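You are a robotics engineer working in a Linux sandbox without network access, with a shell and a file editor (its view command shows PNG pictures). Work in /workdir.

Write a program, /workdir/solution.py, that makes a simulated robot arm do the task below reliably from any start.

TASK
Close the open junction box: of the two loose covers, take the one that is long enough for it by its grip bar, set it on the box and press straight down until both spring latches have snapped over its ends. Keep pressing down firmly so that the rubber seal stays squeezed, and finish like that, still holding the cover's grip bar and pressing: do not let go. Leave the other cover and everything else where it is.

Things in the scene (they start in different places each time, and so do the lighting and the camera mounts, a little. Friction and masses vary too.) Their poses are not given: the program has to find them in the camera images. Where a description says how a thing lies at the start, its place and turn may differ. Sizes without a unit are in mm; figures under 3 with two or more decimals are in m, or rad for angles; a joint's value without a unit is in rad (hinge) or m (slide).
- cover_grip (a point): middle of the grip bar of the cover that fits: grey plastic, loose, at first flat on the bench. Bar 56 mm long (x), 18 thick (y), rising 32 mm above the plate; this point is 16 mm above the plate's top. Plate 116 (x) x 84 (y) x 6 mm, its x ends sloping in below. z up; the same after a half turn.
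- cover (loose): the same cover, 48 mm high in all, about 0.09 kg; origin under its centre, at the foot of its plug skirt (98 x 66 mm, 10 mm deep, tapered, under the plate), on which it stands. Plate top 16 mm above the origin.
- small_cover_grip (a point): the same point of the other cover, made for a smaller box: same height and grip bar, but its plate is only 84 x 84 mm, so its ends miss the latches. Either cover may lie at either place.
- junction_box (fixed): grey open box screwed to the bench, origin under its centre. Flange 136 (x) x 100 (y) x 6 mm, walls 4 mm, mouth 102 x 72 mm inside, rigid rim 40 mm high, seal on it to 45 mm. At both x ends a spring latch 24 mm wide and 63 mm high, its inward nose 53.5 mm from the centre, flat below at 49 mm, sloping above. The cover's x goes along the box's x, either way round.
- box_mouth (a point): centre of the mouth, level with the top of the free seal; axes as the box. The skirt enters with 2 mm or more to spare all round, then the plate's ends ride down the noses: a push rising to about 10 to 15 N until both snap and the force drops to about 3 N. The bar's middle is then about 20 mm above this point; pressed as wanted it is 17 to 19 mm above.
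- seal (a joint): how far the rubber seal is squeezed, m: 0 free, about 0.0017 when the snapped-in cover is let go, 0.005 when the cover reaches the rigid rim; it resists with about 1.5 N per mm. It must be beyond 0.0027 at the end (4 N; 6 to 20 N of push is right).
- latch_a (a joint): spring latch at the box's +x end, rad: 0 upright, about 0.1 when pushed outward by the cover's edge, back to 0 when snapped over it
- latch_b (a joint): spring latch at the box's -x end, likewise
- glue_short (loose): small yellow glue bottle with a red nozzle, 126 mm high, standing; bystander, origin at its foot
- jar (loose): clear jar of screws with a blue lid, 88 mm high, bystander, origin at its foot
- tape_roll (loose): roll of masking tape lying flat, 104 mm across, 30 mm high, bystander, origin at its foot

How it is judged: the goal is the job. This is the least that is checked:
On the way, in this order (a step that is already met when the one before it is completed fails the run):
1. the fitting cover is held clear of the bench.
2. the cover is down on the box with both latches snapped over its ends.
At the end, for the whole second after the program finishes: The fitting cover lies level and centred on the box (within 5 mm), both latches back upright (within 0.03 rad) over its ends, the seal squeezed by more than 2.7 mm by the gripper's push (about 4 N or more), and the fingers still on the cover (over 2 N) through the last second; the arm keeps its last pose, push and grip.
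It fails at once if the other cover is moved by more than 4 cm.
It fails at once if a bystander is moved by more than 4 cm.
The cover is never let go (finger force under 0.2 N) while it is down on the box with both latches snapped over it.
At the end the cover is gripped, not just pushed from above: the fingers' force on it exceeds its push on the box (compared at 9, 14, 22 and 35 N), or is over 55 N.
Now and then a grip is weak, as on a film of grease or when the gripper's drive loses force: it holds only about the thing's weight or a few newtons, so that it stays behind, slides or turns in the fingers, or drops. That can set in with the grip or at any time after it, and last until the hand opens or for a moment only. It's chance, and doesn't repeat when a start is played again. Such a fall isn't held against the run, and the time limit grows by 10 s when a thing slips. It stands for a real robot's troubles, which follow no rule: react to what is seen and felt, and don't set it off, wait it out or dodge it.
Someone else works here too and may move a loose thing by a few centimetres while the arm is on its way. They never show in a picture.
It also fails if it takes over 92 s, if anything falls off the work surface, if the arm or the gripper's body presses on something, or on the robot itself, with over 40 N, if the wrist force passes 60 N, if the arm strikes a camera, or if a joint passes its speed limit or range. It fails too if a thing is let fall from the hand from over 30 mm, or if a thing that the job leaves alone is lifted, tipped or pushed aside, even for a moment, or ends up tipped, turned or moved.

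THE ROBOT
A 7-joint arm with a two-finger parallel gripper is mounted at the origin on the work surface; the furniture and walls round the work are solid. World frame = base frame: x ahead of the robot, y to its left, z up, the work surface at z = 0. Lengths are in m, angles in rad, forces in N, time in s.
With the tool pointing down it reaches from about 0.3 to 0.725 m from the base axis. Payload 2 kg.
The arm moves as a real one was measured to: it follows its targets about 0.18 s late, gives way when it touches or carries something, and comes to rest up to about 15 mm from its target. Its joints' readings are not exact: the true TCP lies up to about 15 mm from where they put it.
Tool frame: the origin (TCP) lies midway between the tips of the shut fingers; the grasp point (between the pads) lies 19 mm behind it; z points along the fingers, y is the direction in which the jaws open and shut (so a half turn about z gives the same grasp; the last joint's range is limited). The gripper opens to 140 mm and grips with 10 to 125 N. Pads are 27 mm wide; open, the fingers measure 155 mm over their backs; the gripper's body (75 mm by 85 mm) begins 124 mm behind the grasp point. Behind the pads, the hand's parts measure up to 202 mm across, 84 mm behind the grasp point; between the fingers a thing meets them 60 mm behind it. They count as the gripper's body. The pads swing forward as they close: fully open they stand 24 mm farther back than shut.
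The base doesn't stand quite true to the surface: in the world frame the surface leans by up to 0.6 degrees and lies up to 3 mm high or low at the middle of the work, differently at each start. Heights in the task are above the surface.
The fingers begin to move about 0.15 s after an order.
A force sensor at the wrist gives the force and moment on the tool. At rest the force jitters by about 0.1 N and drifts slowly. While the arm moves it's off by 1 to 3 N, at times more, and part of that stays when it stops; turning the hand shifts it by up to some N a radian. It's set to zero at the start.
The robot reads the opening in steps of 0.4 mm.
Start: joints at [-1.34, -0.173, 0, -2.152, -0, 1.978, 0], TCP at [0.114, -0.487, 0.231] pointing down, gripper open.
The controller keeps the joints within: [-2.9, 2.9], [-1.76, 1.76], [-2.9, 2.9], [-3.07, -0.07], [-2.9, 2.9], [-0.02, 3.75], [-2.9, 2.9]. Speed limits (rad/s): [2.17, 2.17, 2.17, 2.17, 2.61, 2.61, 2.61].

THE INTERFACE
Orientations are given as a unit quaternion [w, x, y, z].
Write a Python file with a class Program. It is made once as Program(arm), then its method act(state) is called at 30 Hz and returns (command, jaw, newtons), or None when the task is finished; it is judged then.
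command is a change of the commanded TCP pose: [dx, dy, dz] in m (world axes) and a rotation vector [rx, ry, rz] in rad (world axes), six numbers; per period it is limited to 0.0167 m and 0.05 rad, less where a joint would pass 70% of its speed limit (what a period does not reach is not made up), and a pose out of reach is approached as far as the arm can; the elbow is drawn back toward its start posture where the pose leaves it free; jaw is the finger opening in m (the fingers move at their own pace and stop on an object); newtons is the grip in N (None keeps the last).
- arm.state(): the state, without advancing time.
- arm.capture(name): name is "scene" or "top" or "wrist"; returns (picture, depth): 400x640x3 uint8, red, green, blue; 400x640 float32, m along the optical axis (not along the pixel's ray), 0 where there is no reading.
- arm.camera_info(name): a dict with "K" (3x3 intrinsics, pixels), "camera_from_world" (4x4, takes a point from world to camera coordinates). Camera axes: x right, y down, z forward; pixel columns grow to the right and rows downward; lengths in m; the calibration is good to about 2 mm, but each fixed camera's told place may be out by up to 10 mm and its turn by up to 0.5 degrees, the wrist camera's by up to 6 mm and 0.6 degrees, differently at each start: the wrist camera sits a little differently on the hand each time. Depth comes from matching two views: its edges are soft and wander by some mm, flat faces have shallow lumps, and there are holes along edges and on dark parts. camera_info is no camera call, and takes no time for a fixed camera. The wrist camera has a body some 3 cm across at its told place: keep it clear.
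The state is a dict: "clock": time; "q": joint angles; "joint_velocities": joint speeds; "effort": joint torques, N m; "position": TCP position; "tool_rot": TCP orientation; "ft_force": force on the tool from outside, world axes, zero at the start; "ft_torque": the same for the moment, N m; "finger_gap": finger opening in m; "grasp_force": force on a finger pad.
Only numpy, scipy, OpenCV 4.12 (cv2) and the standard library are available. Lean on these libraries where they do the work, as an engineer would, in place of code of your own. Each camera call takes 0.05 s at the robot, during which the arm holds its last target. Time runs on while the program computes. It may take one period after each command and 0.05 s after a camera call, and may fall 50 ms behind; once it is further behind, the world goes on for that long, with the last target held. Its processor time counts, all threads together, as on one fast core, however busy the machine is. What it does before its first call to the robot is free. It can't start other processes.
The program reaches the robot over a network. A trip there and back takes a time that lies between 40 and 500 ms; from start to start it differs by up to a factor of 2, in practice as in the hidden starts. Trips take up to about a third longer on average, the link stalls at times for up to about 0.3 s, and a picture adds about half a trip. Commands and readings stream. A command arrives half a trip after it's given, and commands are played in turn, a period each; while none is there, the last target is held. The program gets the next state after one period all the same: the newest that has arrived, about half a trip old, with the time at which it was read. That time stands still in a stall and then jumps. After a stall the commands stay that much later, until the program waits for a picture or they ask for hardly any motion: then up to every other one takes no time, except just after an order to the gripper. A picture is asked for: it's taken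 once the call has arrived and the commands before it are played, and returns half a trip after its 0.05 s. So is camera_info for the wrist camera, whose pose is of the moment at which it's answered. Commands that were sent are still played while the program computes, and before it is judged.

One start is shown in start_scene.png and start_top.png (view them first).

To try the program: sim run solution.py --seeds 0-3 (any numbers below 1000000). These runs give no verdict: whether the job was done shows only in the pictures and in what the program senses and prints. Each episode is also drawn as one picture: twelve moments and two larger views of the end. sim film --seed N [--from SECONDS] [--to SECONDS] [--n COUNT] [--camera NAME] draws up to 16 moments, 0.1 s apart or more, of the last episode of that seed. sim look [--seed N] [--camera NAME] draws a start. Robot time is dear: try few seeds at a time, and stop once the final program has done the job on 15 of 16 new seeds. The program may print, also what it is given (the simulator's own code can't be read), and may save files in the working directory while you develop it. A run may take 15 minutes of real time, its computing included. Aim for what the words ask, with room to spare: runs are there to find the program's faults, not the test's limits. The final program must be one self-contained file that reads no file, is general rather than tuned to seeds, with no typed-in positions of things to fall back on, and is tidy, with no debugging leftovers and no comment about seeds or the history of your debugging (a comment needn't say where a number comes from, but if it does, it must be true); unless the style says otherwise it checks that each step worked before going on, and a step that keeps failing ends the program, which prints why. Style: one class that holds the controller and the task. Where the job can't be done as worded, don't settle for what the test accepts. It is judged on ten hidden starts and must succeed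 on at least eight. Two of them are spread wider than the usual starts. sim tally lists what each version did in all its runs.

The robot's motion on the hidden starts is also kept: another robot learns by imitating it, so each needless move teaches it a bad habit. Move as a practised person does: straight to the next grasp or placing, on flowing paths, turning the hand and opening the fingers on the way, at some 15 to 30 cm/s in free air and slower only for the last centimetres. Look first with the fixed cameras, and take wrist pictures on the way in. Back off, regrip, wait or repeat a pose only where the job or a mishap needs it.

View /workdir/start_scene.png

View /workdir/start_top.png

```bash
cd /workdir; ls -la; sim --help; sim run --help; sim film --help; sim look --help; nproc; python3 -V
```

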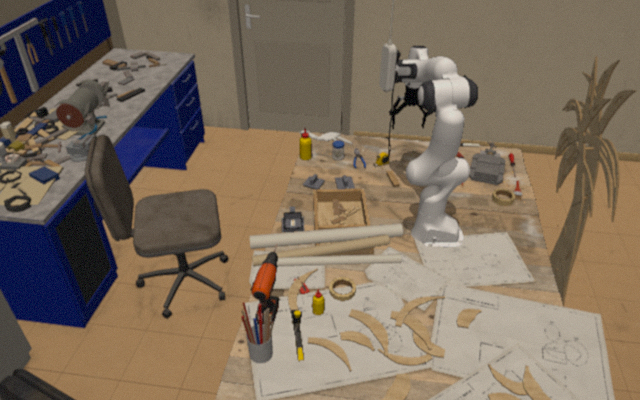

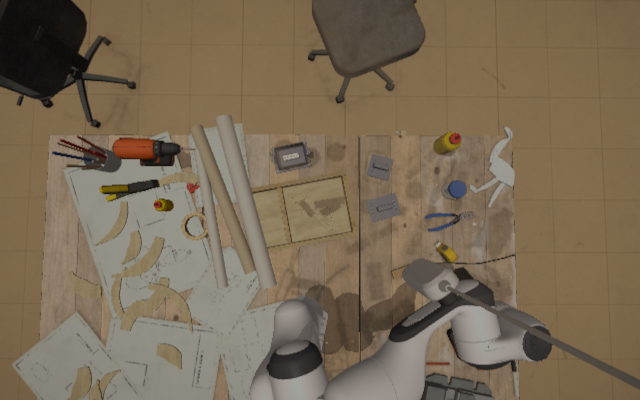

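```text
total 736
drwxr-xr-x  3 agent agent   4096 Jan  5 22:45 .
drwxr-xr-x 23 root  root    4096 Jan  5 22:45 ..
drwxr-xr-x  2 agent agent   4096 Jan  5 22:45 pics
-rw-r--r--  1 agent agent 443108 Jan  1  1970 start_scene.png
-rw-r--r--  1 agent agent 291374 Jan  1  1970 start_top.png
usage: sim [-h] {run,look,film,tally} ...

positional arguments:
  {run,look,film,tally}

options:
  -h, --help            show this help message and exit
usage: sim run [-h] [--seeds SEEDS] [--film] program

positional arguments:
  program

options:
  -h, --help     show this help message and exit
  --seeds SEEDS
  --film
usage: sim film [-h] [--seed SEED] [--from START] [--to STOP] [--n N]
                [--camera CAMERA]

options:
  -h, --help       show this help message and exit
  --seed SEED
  --from START
  --to STOP
  --n N
  --camera CAMERA
usage: sim look [-h] [--seed SEED] [--camera CAMERA]

options:
  -h, --help       show this help message and exit
  --seed SEED
  --camera CAMERA
4
Python 3.13.15
```

```bash
cd /workdir; mkdir -p dev; cat > dev/grab.py <<'E'
import numpy as np, pickle, os, time
class Program:
    def __init__(s, arm):
        s.arm=arm
    def act(s, st):
        d={'st':st}
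        for n in ('top','scene','wrist'):
            d[n]=(s.arm.capture(n), s.arm.camera_info(n)); print(n, s.arm.state()['clock'])
        i=0
        while os.path.exists(f'/workdir/dev/g{i}.pkl'): i+=1
        pickle.dump(d,open(f'/workdir/dev/g{i}.pkl','wb'))
        np.set_printoptions(precision=4,suppress=True)
        if i==0:
          print(st)
          for n in ('top','scene','wrist'): print(n,d[n][1]['K'],np.linalg.inv(d[n][1]['camera_from_world']))
        return None
E
time sim run dev/grab.py --seeds 0; ls dev pics
```

```text
seed 0: ran (2.3 s)
  peaks (forces smoothed over 0.04 s; joint_speed as a share of its limit): {'wrist_N': 0.1, 'joint_speed': 0.0}
  printed:
    top 0.2
    scene 0.475
    wrist 0.925
    {'clock': 0.0, 'q': array([-1.34  , -0.1746,  0.    , -2.151 , -0.    ,  1.9782,  0.    ]), 'joint_velocities': array([-0.0007,  0.0004, -0.0003,  0.0004,  0.0007,  0.0006, -0.0002]), 'effort': array([ -0.0634, -25.099 ,  -0.2063,  23.7197,   0.6639,   2.5215,
             0.1532]), 'position': array([ 0.1145, -0.4871,  0.2321]), 'tool_rot': array([ 0.0005,  0.7838, -0.621 ,  0.0007]), 'ft_force': array([0., 0., 0.]), 'ft_torque': array([-0.0036, -0.0024, -0.0055]), 'grasp_force': 0.0, 'finger_gap': 0.14014100000000002}
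    top [[365.037    0.     317.3109]
     [  0.     365.037  196.9096]
     [  0.       0.       1.    ]] [[-0.0002 -0.9975  0.0706  0.3709]
     [-1.      0.0005  0.0043 -0.0382]
     [-0.0043 -0.0706 -0.9975  1.3747]
     [ 0.      0.      0.      1.    ]]
    scene [[521.8906   0.     327.7607]
     [  0.     521.8906 203.0319]
     [  0.       0.       1.    ]] [[-0.9942 -0.0535  0.0934  0.1995]
     [-0.1063  0.6223 -0.7755  1.7489]
     [-0.0167 -0.7809 -0.6244  1.5056]
     [ 0.      0.      0.      1.    ]]
    wrist [[353.2062   0.     321.0538]
     [  0.     353.2062 205.4789]
     [  0.       0.       1.    ]] [[ 0.9733  0.2228  0.0546  0.0926]
     [ 0.2294 -0.9455 -0.2313 -0.409 ]
     [ 0.0001  0.2377 -0.9713  0.4555]
     [ 0.      0.      0.      1.    ]]
1 run
dev:
g0.pkl
grab.py

pics:

real	0m11.965s
user	0m0.036s
sys	0m0.011s
```

```bash
cd /workdir; sed -i 's/        i=0/        i=int(abs(d["top"][1]["camera_from_world"][0,3])*1e7)%100000+1/' dev/grab.py; time sim run dev/grab.py --seeds 1-11 | grep -E "seed|wrist 0|wrist 1|wrist 2"; ls dev pics
cat > dev/v.py <<'E'
import pickle,glob,numpy as np,cv2
fs=sorted(glob.glob('dev/g*.pkl'));T=[]
for f in fs:
    d=pickle.load(open(f,'rb'));(im,dep),ci=d['top']
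    T.append(cv2.resize(im[100:300,200:520,::-1],None,fx=2,fy=2,interpolation=cv2.INTER_CUBIC))
cv2.imwrite('dev/a.png',np.vstack([np.hstack(T[i:i+3]) for i in range(0,12,3)]))
E
python3 dev/v.py
```

View /workdir/dev/a.png

```text
seed 1: ran (2.29 s)
    wrist 0.9167
seed 2: ran (2.29 s)
    wrist 0.9167
seed 3: ran (2.63 s)
    wrist 1.225
seed 4: ran (2.94 s)
    wrist 1.5083
seed 5: ran (2.66 s)
    wrist 1.25
seed 6: ran (2.57 s)
    wrist 1.1833
seed 7: ran (2.39 s)
    wrist 1.0083
seed 8: ran (2.25 s)
    wrist 0.8833
seed 9: ran (2.59 s)
    wrist 1.1833
seed 10: ran (2.43 s)
    wrist 1.05
seed 11: ran (2.87 s)
    wrist 1.4417
dev:
g0.pkl
g10049.pkl
g1182.pkl
g34363.pkl
g38674.pkl
g50507.pkl
g66119.pkl
g68550.pkl
g79960.pkl
g80982.pkl
g81274.pkl
g9911.pkl
grab.py

pics:

real	0m31.489s
user	0m0.031s
sys	0m0.001s
```

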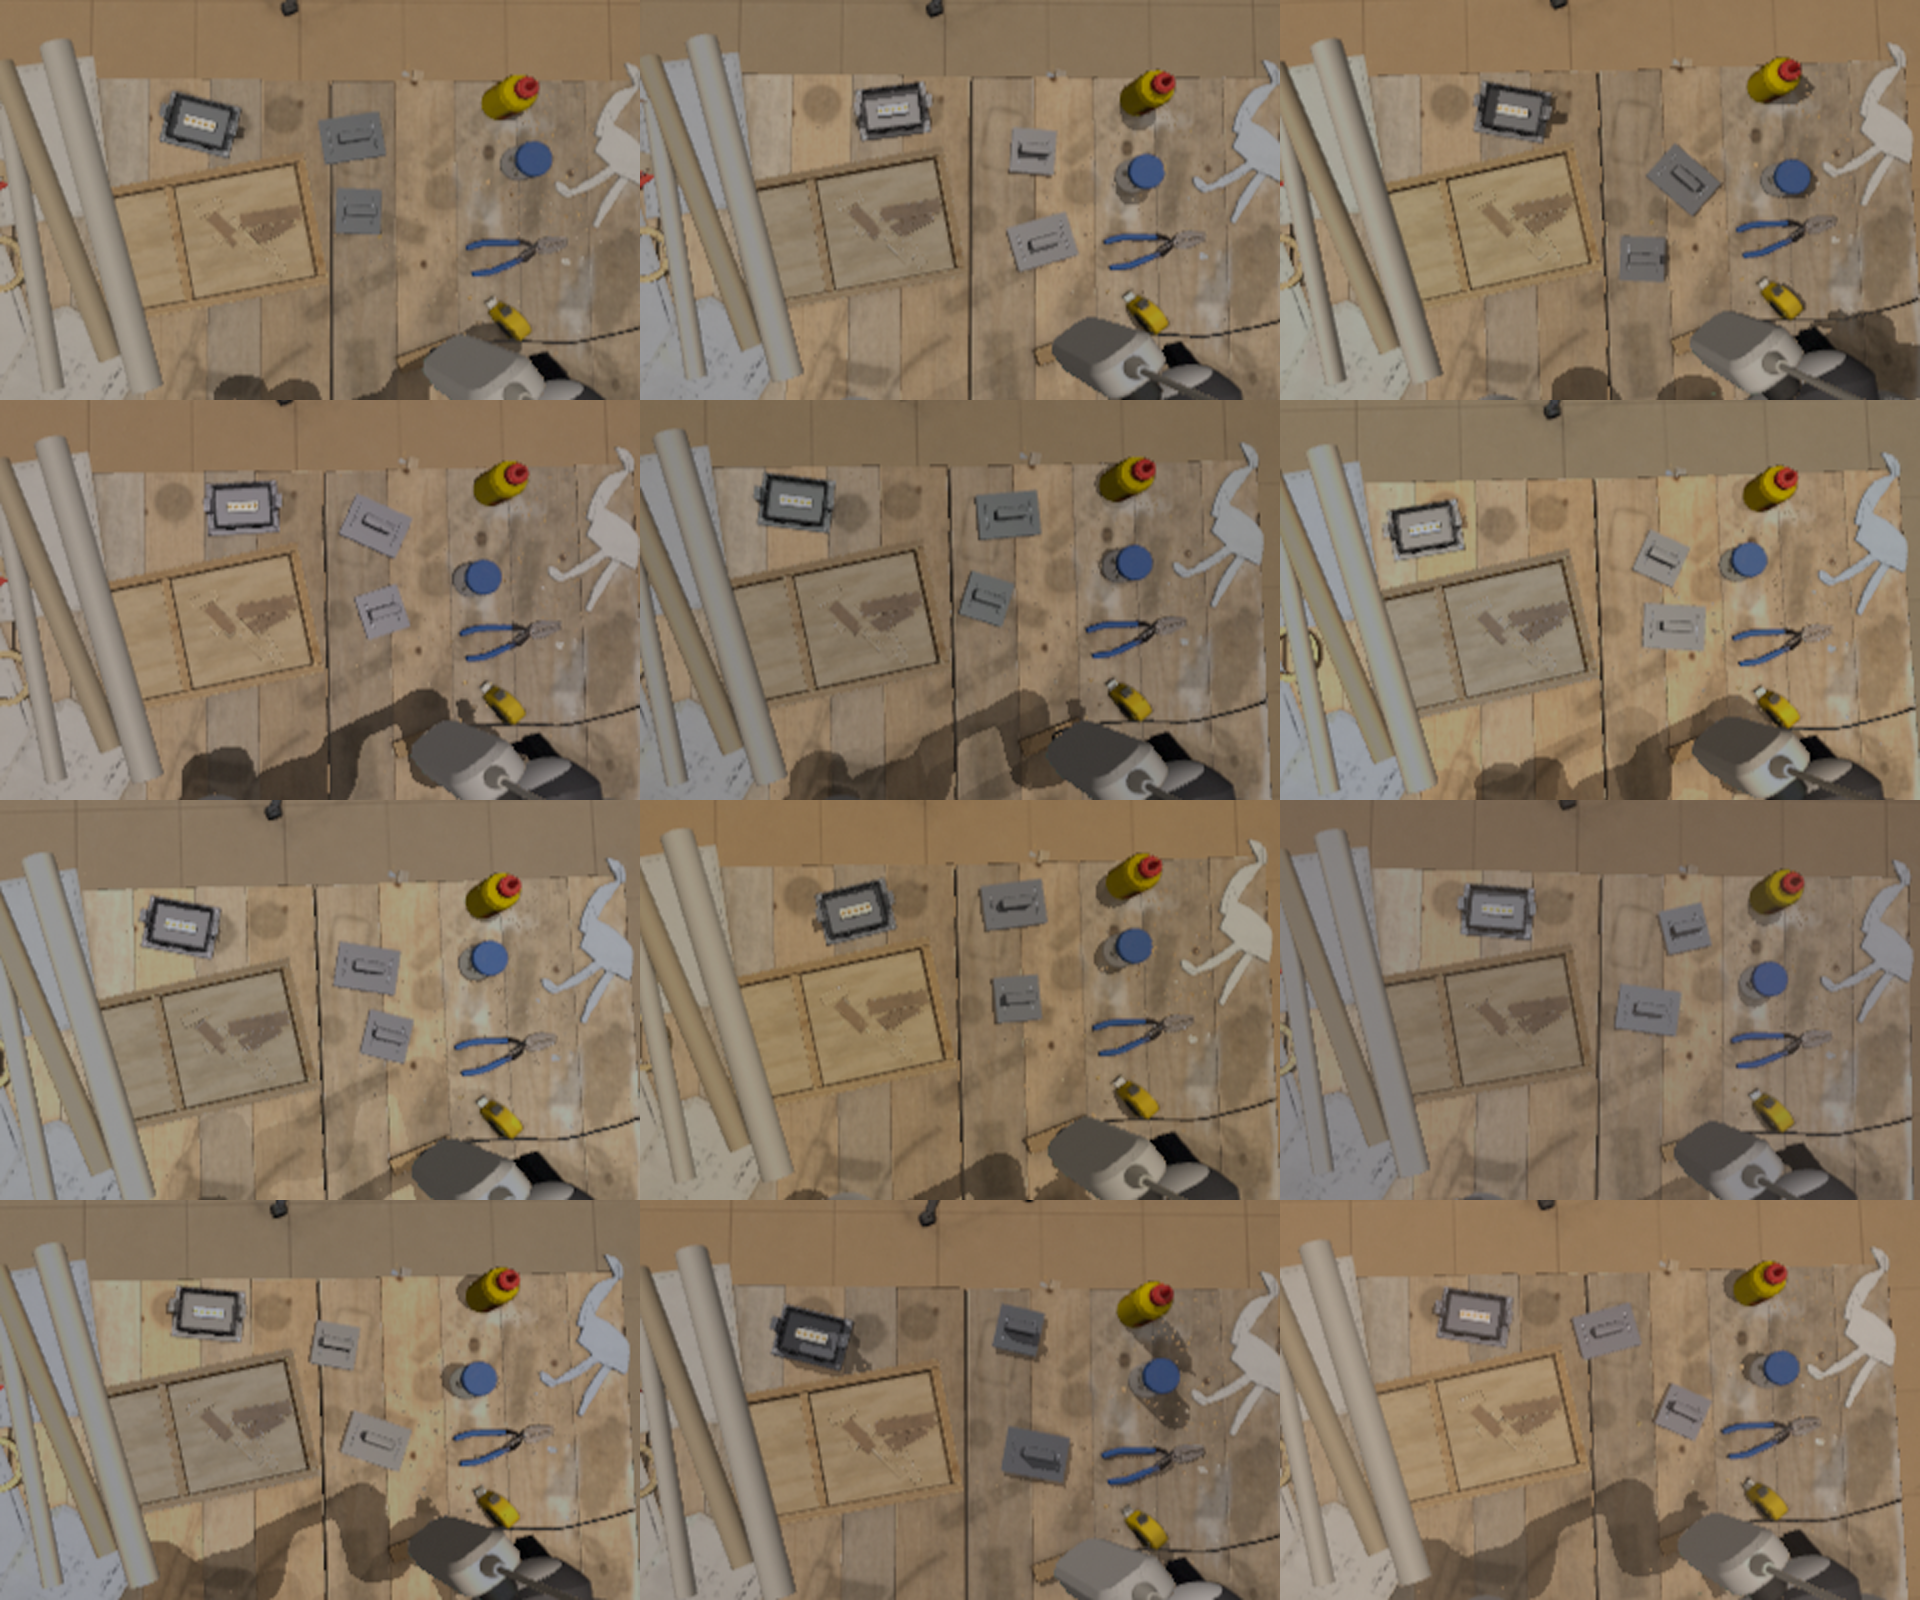

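```bash
cd /workdir; cat > dev/v.py <<'E'
import pickle,glob,numpy as np,cv2
from scipy.spatial.transform import Rotation as R
np.set_printoptions(precision=4,suppress=True)
fs=sorted(glob.glob('dev/g*.pkl'));T=[]
def cloud(dep,ci):
    K=ci['K'];M=np.linalg.inv(ci['camera_from_world']);v,u=np.indices(dep.shape)
    return np.stack([(u-K[0,2])/K[0,0]*dep,(v-K[1,2])/K[1,1]*dep,dep],-1)@M[:3,:3].T+M[:3,3]
for f in fs[:4]:
    d=pickle.load(open(f,'rb'));(im,dep),ci=d['top']
    z=cloud(dep,ci)[...,2];c=cv2.applyColorMap(np.clip((z+.02)/.09*255,0,255).astype('u1'),cv2.COLORMAP_TURBO);c[dep==0]=0
    T.append(cv2.resize(c[120:253,240:453],(640,400),interpolation=0))
(im,dep),ci=d['wrist'];z=cloud(dep,ci)[...,2];c=cv2.applyColorMap(np.clip((z+.02)/.09*255,0,255).astype('u1'),cv2.COLORMAP_TURBO);c[dep==0]=0
T+=[im[...,::-1],c]
cv2.imwrite('dev/a.png',np.vstack([np.hstack(T[i:i+2]) for i in range(0,6,2)]))
for f in fs:
    d=pickle.load(open(f,'rb'));st=d['st'];M=np.linalg.inv(d['wrist'][1]['camera_from_world']);r=R.from_quat(st['tool_rot'],scalar_first=True)
    print(r.inv().apply(M[:3,3]-st['position']),(r.inv()*R.from_matrix(M[:3,:3])).as_matrix().ravel(),d['wrist'][1]['K'][0,0])
E
python3 dev/v.py
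```

View /workdir/dev/a.png

```text
[-0.0806  0.0034 -0.2236] [-0.0006  0.9718  0.236  -1.     -0.0006 -0.0002 -0.0001 -0.236   0.9718] 353.20619916858703
[-0.0806  0.0035 -0.2236] [-0.0006  0.9718  0.2359 -1.     -0.0005 -0.0002 -0.0001 -0.2359  0.9718] 353.20619916858703
[-0.0806  0.0035 -0.2236] [-0.0006  0.9718  0.236  -1.     -0.0006 -0.0002 -0.0001 -0.236   0.9718] 353.20619916858703
[-0.0806  0.0034 -0.2236] [-0.0006  0.9718  0.236  -1.     -0.0006 -0.0002 -0.     -0.236   0.9718] 353.20619916858703
[-0.0806  0.0034 -0.2236] [-0.0006  0.9718  0.236  -1.     -0.0006 -0.0002 -0.0001 -0.236   0.9718] 353.20619916858703
[-0.0806  0.0034 -0.2236] [-0.0006  0.9718  0.2359 -1.     -0.0006 -0.0002 -0.     -0.2359  0.9718] 353.20619916858703
[-0.0806  0.0034 -0.2236] [-0.0006  0.9718  0.236  -1.     -0.0006 -0.0002 -0.0001 -0.236   0.9718] 353.20619916858703
[-0.0806  0.0034 -0.2236] [-0.0006  0.9718  0.236  -1.     -0.0006 -0.0002 -0.0001 -0.236   0.9718] 353.20619916858703
[-0.0806  0.0034 -0.2236] [-0.0006  0.9718  0.236  -1.     -0.0006 -0.0002 -0.0001 -0.236   0.9718] 353.20619916858703
[-0.0806  0.0034 -0.2236] [-0.0006  0.9718  0.236  -1.     -0.0006 -0.0002 -0.0001 -0.236   0.9718] 353.20619916858703
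[-0.0806  0.0034 -0.2236] [-0.0006  0.9718  0.236  -1.     -0.0006 -0.0002 -0.0001 -0.236   0.9718] 353.20619916858703
[-0.0806  0.0034 -0.2236] [-0.0006  0.9718  0.236  -1.     -0.0006 -0.0002 -0.0001 -0.236   0.9718] 353.20619916858703
```

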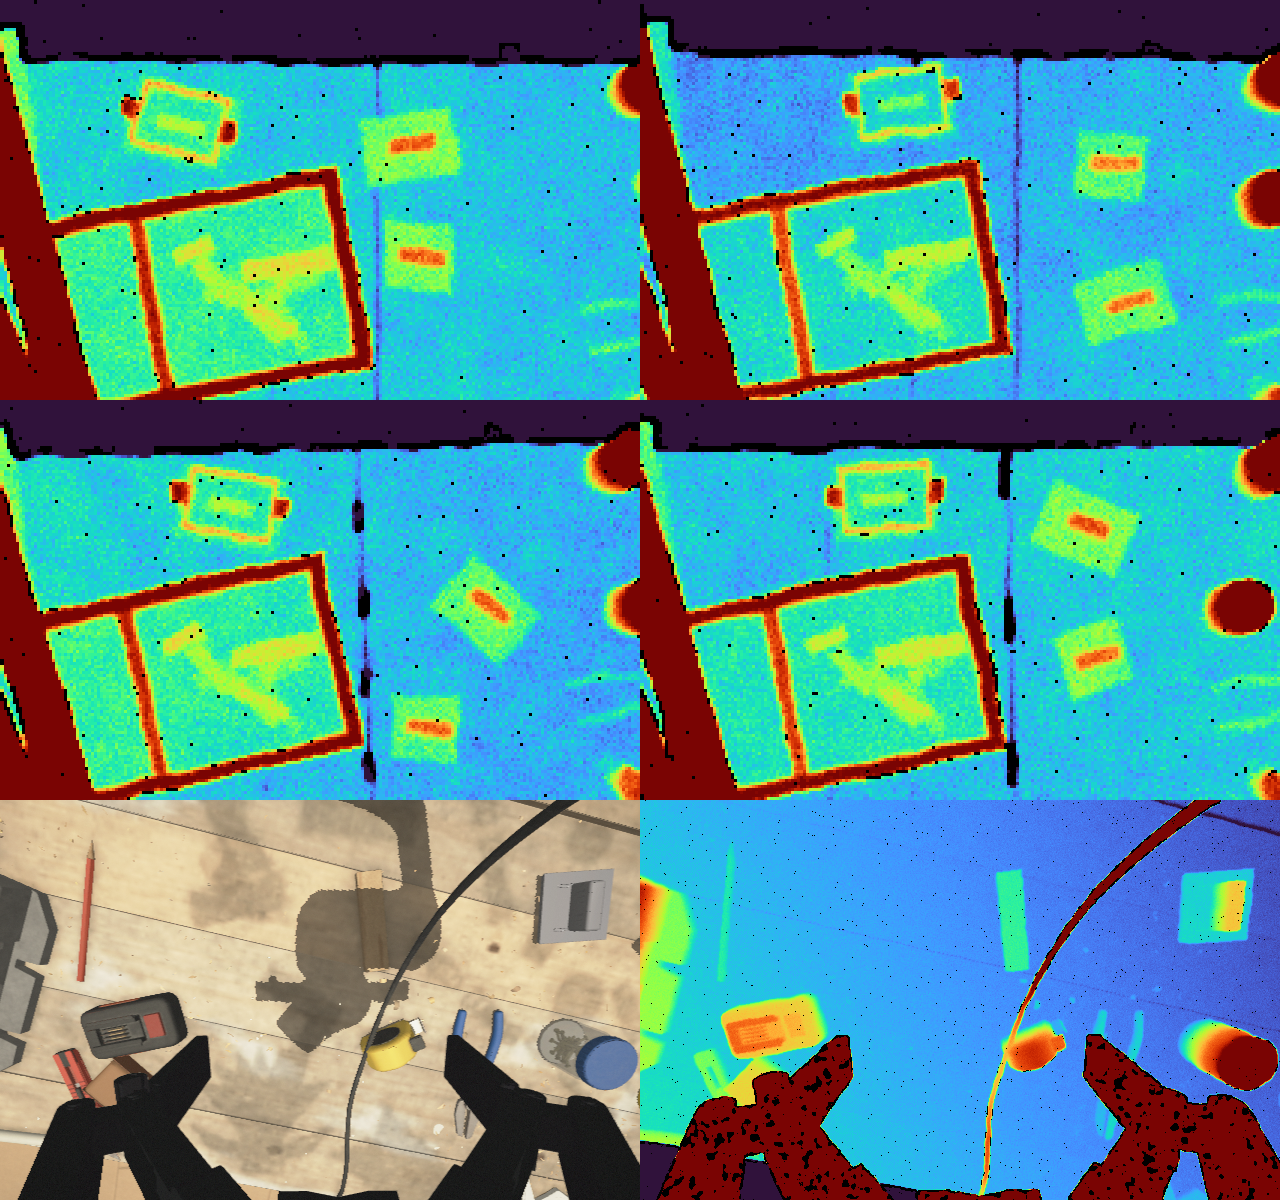

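```bash
cd /workdir; cat > dev/u.py <<'E'
import pickle,glob,numpy as np,cv2
from scipy.spatial.transform import Rotation as R
np.set_printoptions(precision=4,suppress=True,linewidth=160)
def cloud(dep,ci):
    K=ci['K'];M=np.linalg.inv(ci['camera_from_world']);v,u=np.indices(dep.shape)
    return np.stack([(u-K[0,2])/K[0,0]*dep,(v-K[1,2])/K[1,1]*dep,dep],-1)@M[:3,:3].T+M[:3,3]
def col(z,a,b): return cv2.applyColorMap(np.clip((z-a)/(b-a)*255,0,255).astype('u1'),cv2.COLORMAP_TURBO)
E
cat > dev/v.py <<'E'
from u import *
d=pickle.load(open('dev/g0.pkl','rb'))
P=[];C=[]
for n in('top','scene','wrist'):
    (im,dep),ci=d[n];P.append(cloud(dep,ci)[dep>0]);C.append(im[dep>0][:,::-1])
P=np.vstack(P);C=np.vstack(C);m=(P[:,0]>-.2)&(P[:,0]<.8)&(P[:,1]>-.8)&(P[:,1]<.4)&(P[:,2]>-.02)&(P[:,2]<1.1);P=P[m];C=C[m]
def pr(a,b,o):
    I=np.full((620,620,3),(200,255,200),'u1');i=np.argsort(o);I[(b[i]*500).astype(int),(a[i]*500).astype(int)]=C[i];I[::50,::2]=0;I[::2,::50]=0;return I
A=np.hstack([pr(.4-P[:,1],.8-P[:,0],P[:,2]),pr(.4-P[:,1],1.1-P[:,2],P[:,0])])
B=np.hstack([pr(P[:,0]+.2,1.1-P[:,2],-P[:,1]),cv2.resize(d['scene'][0][0][10:250,270:510,::-1],(620,620),interpolation=2)])
cv2.imwrite('dev/a.png',np.vstack([A,B]))
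for f in sorted(glob.glob('dev/g*.pkl')):
    d=pickle.load(open(f,'rb'));
    for n in('top','scene'):
        (im,dep),ci=d[n];P=cloud(dep,ci)[dep>0];m=(P[:,0]>.21)&(P[:,0]<.8)&(abs(P[:,1]+.2)<.3)&(P[:,2]>.2)
        if m.any():print(n,P[m].min(0),P[m].max(0))
E
python3 dev/v.py
```

View /workdir/dev/a.png

```text
top [ 0.21   -0.4898  0.2037] [ 0.2751 -0.2387  1.1002]
scene [ 0.21   -0.4847  0.5356] [ 0.2549 -0.2229  0.7326]
top [ 0.21   -0.4955  0.2506] [ 0.2834 -0.2285  1.1347]
scene [ 0.21   -0.4565  0.3208] [ 0.271  -0.2114  0.7315]
top [ 0.21   -0.4779  0.2314] [ 0.2742 -0.2414  1.1345]
scene [ 0.2101 -0.4448  0.3175] [ 0.2681 -0.2089  0.7181]
top [ 0.21   -0.4985  0.2147] [ 0.2659 -0.243   1.1311]
scene [ 0.2101 -0.4598  0.2195] [ 0.2732 -0.2159  0.7354]
top [ 0.21   -0.4842  0.2801] [ 0.2671 -0.244   1.0991]
scene [ 0.21   -0.4697  0.5334] [ 0.2548 -0.2231  0.7312]
top [ 0.21   -0.4941  0.2034] [ 0.272  -0.2399  1.1197]
scene [ 0.2102 -0.4581  0.3054] [ 0.2806 -0.2197  0.748 ]
top [ 0.21   -0.4015  0.2061] [ 0.2676 -0.2316  1.1018]
scene [ 0.21   -0.492   0.2545] [ 0.2774 -0.2159  0.7551]
top [ 0.21   -0.465   0.2658] [ 0.2695 -0.2288  1.1081]
scene [ 0.21   -0.4532  0.203 ] [ 0.2848 -0.22    0.7262]
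top [ 0.2101 -0.4821  0.221 ] [ 0.2742 -0.2398  1.1576]
scene [ 0.2103 -0.4968  0.2051] [ 0.2914 -0.2238  0.7426]
top [ 0.21   -0.4722  0.2052] [ 0.2688 -0.2407  1.1274]
scene [ 0.21   -0.4671  0.2052] [ 0.2848 -0.2276  0.7447]
top [ 0.21   -0.4392  0.2007] [ 0.2591 -0.236   1.1015]
scene [ 0.21   -0.4608  0.341 ] [ 0.2681 -0.2163  0.743 ]
top [ 0.2102 -0.4789  0.2028] [ 0.2761 -0.2386  1.142 ]
scene [ 0.21   -0.4642  0.3268] [ 0.2706 -0.2182  0.7373]
```

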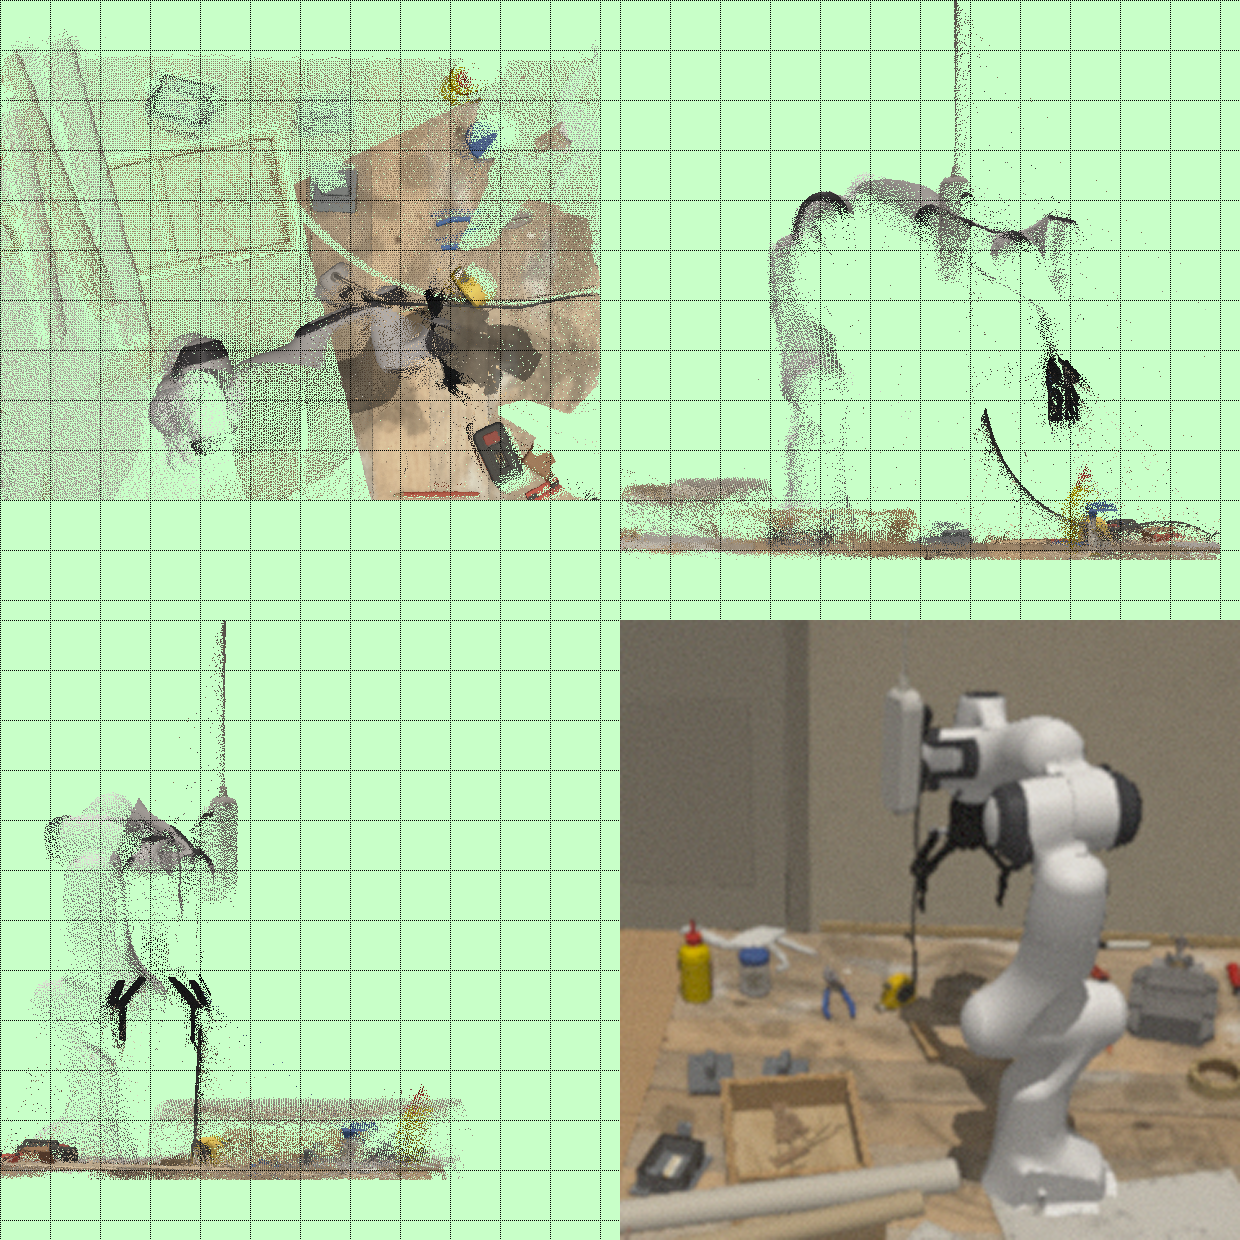

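```bash
cd /workdir; cat > dev/det.py <<'E'
from u import *
import time
from scipy.optimize import least_squares
from scipy.special import expit
cv2.setNumThreads(1)
def slab(x,y,hx,hy,s): return expit((hx-abs(x))/s)*expit((hy-abs(y))/s)
def relief(kind,x,y,s):
    if kind=='box':
        return .006*slab(x,y,.068,.05,s)+.039*(slab(x,y,.057,.042,s)-slab(x,y,.050,.035,s))+.045*slab(abs(x)-.062,y,.007,.012,s)
    return .016*slab(x,y,.058 if kind=='cover' else .042,.042,s)+.032*slab(x,y,.028,.009,s)
def plane(P):
    P=P[abs(P[:,2])<.035];P=P[::max(1,len(P)//4000)];A=np.c_[P[:,:2],np.ones(len(P))]
    rng=np.random.default_rng(0);i=rng.integers(len(P),size=(100,3));c=(np.linalg.pinv(A[i])@P[i,2:])[...,0]
    c=c[np.argmax((abs(A@c.T-P[:,2:])<.002).sum(0))]
    for t in(.004,.003,.003):
        m=abs(A@c-P[:,2])<t;c=np.linalg.lstsq(A[m],P[m,2],rcond=None)[0]
    return c
def search(kind,P,h,cell=.004):
    lo=P[:,:2].min(0);ij=np.rint((P[:,:2]-lo)/cell).astype(int);sh=ij.max(0)+1;k=np.ravel_multi_index(ij.T,sh)
    n=np.bincount(k,minlength=sh.prod()).reshape(sh);H=(np.bincount(k,np.clip(h,0,.07),sh.prod()).reshape(sh)/np.maximum(n,1)).astype('f4');W=(n>0).astype('f4')
    X,Y=np.mgrid[-22:23,-22:23]*cell;out=[]
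    f=lambda a,b:cv2.filter2D(a,-1,b.astype('f4'),borderType=0)
    yaws=np.radians(np.arange(0,180,10))
    for a in yaws:
        x,y=X*np.cos(a)+Y*np.sin(a),Y*np.cos(a)-X*np.sin(a);M=((abs(x)<.07)&(abs(y)<.052))*1.;M/=M.sum();T=relief(kind,x,y,.0015)
        out.append(f(H*H,M)-2*f(H,M*T)+f(W,M*(T*T-.015**2))+.015**2)
    out=np.array(out);a,i,j=np.unravel_index(out.argmin(),out.shape);b=out.min(0);e=b[i,j];b[max(i-10,0):i+10,max(j-10,0):j+10]=1
    return lo+cell*np.array([i,j]),np.degrees(yaws[a]).round(),np.sqrt([e,b.min()])*1e3
for f in sorted(glob.glob('dev/g*.pkl')):
    d=pickle.load(open(f,'rb'));(im,dep),ci=d['top'];t=time.time();P=cloud(dep,ci)[dep>0];r=np.hypot(*P[:,:2].T);P=P[(r>.25)&(r<.85)&(P[:,0]>0)&(P[:,2]>-.05)&(P[:,2]<.2)]
    c=plane(P);h=P[:,2]-P[:,:2]@c[:2]-c[2]
    print(c,*search('box',P,h),*search('cover',P,h),round(time.time()-t,2))
E
python3 dev/det.py
cat > dev/probe.py <<'E'
import numpy as np,pickle
from scipy.spatial.transform import Rotation as R
class Program:
    def __init__(s,arm): s.arm=arm;s.g=s.run();s.L=[]
    def act(s,st): s.st=st;return next(s.g,None)
    def mv(s,p,T,hold=0):
        p0=s.c.copy();n=int(T*30)
        for i in range(1,n+1+int(hold*30)):
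            u=min(i/n,1);c=p0+(np.array(p)-p0)*(10*u**3-15*u**4+6*u**5);d=c-s.c;s.c=c;s.L.append((c,s.st))
            if T>4 and np.linalg.norm(c-s.st['position'])>.06: print('blocked');s.stop=True;return
            yield np.r_[d,0,0,0],.08,None
    def run(s):
        s.c=s.st['position'].copy();s.stop=False
        yield from s.mv([.45,-.27,.23],7,1)
        if not s.stop:
          yield from s.mv([.65,0,.2],1.6,1.5)
          for d in([0,0,-.05],[.003,0,0],[.003,0,0],[-.003,0,0],[-.003,0,0],[0,.003,0],[0,.003,0],[0,-.003,0],[0,-.003,0],[0,-.003,0],[0,0,.003],[0,0,.003],[0,0,.003]):
            yield from s.mv(s.c+d,.5,.7)
        pickle.dump(s.L,open('/workdir/dev/probe.pk','wb'))
E
sim run dev/probe.py --seeds 0; python3 -c "import matplotlib"; ls pics
```

```text
[-0.0103  0.0135  0.014 ] [0.604  0.0335] 80.0 [ 9.5658 13.6826] [ 0.576  -0.2545] 100.0 [5.939  7.6247] 0.42
[-0.0063  0.004   0.0075] [ 0.6281 -0.0606] 100.0 [ 9.6653 13.9425] [ 0.3761 -0.3406] 110.0 [5.4739 8.1368] 0.38
[-0.0017  0.0188  0.01  ] [ 0.616  -0.0425] 80.0 [ 9.1623 13.8201] [ 0.476  -0.3625] 50.0 [6.4311 7.9971] 0.37
[0.0034 0.0041 0.0058] [ 0.616  -0.0657] 90.0 [ 9.5843 13.4979] [ 0.572  -0.3177] 70.0 [6.0649 7.8463] 0.35
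[0.0044 0.0161 0.0051] [0.62   0.0765] 80.0 [ 8.9451 13.7705] [ 0.592  -0.3235] 90.0 [6.6025 7.8927] 0.35
[-0.0098  0.0069  0.0139] [0.592  0.1101] 100.0 [ 9.7166 13.8559] [ 0.392  -0.3579] 80.0 [5.9667 8.0117] 0.51
[-0.0145  0.0052 -0.0001] [0.604  0.0468] 80.0 [ 9.3762 13.5505] [ 0.512  -0.3012] 80.0 [5.918  7.4487] 0.36
[-0.0133  0.0131  0.005 ] [ 0.592  -0.0104] 100.0 [ 9.28   13.6824] [ 0.596  -0.3104] 100.0 [6.0345 8.148 ] 0.38
[-0.0126  0.0042  0.0195] [ 0.604  -0.0198] 90.0 [ 9.7535 13.6597] [ 0.42   -0.3078] 80.0 [5.6292 8.0639] 0.35
[-0.0085  0.0142  0.0012] [0.616  0.0007] 80.0 [ 9.7976 13.702 ] [ 0.364  -0.3113] 70.0 [5.7085 8.0771] 0.36
[-0.0044  0.0028  0.0029] [0.576  0.0789] 80.0 [ 9.5655 13.7724] [ 0.356  -0.3411] 80.0 [5.0663 8.3386] 0.5
[-0.0076  0.019   0.0071] [0.604  0.0074] 80.0 [ 9.1444 13.3457] [ 0.564  -0.2486] 100.0 [6.2309 7.624 ] 0.36
seed 0: ran (2.88 s)
  peaks (forces smoothed over 0.04 s; joint_speed as a share of its limit): {'wrist_N': 3.03, 'joint_speed': 0.05}
  printed:
    blocked
seed 0 drawn, picture: /workdir/pics/film_13_0.png
1 run
film_13_0.png
Traceback (most recent call last):
  File "<string>", line 1, in <module>
    import matplotlib
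ModuleNotFoundError: No module named 'matplotlib'
```

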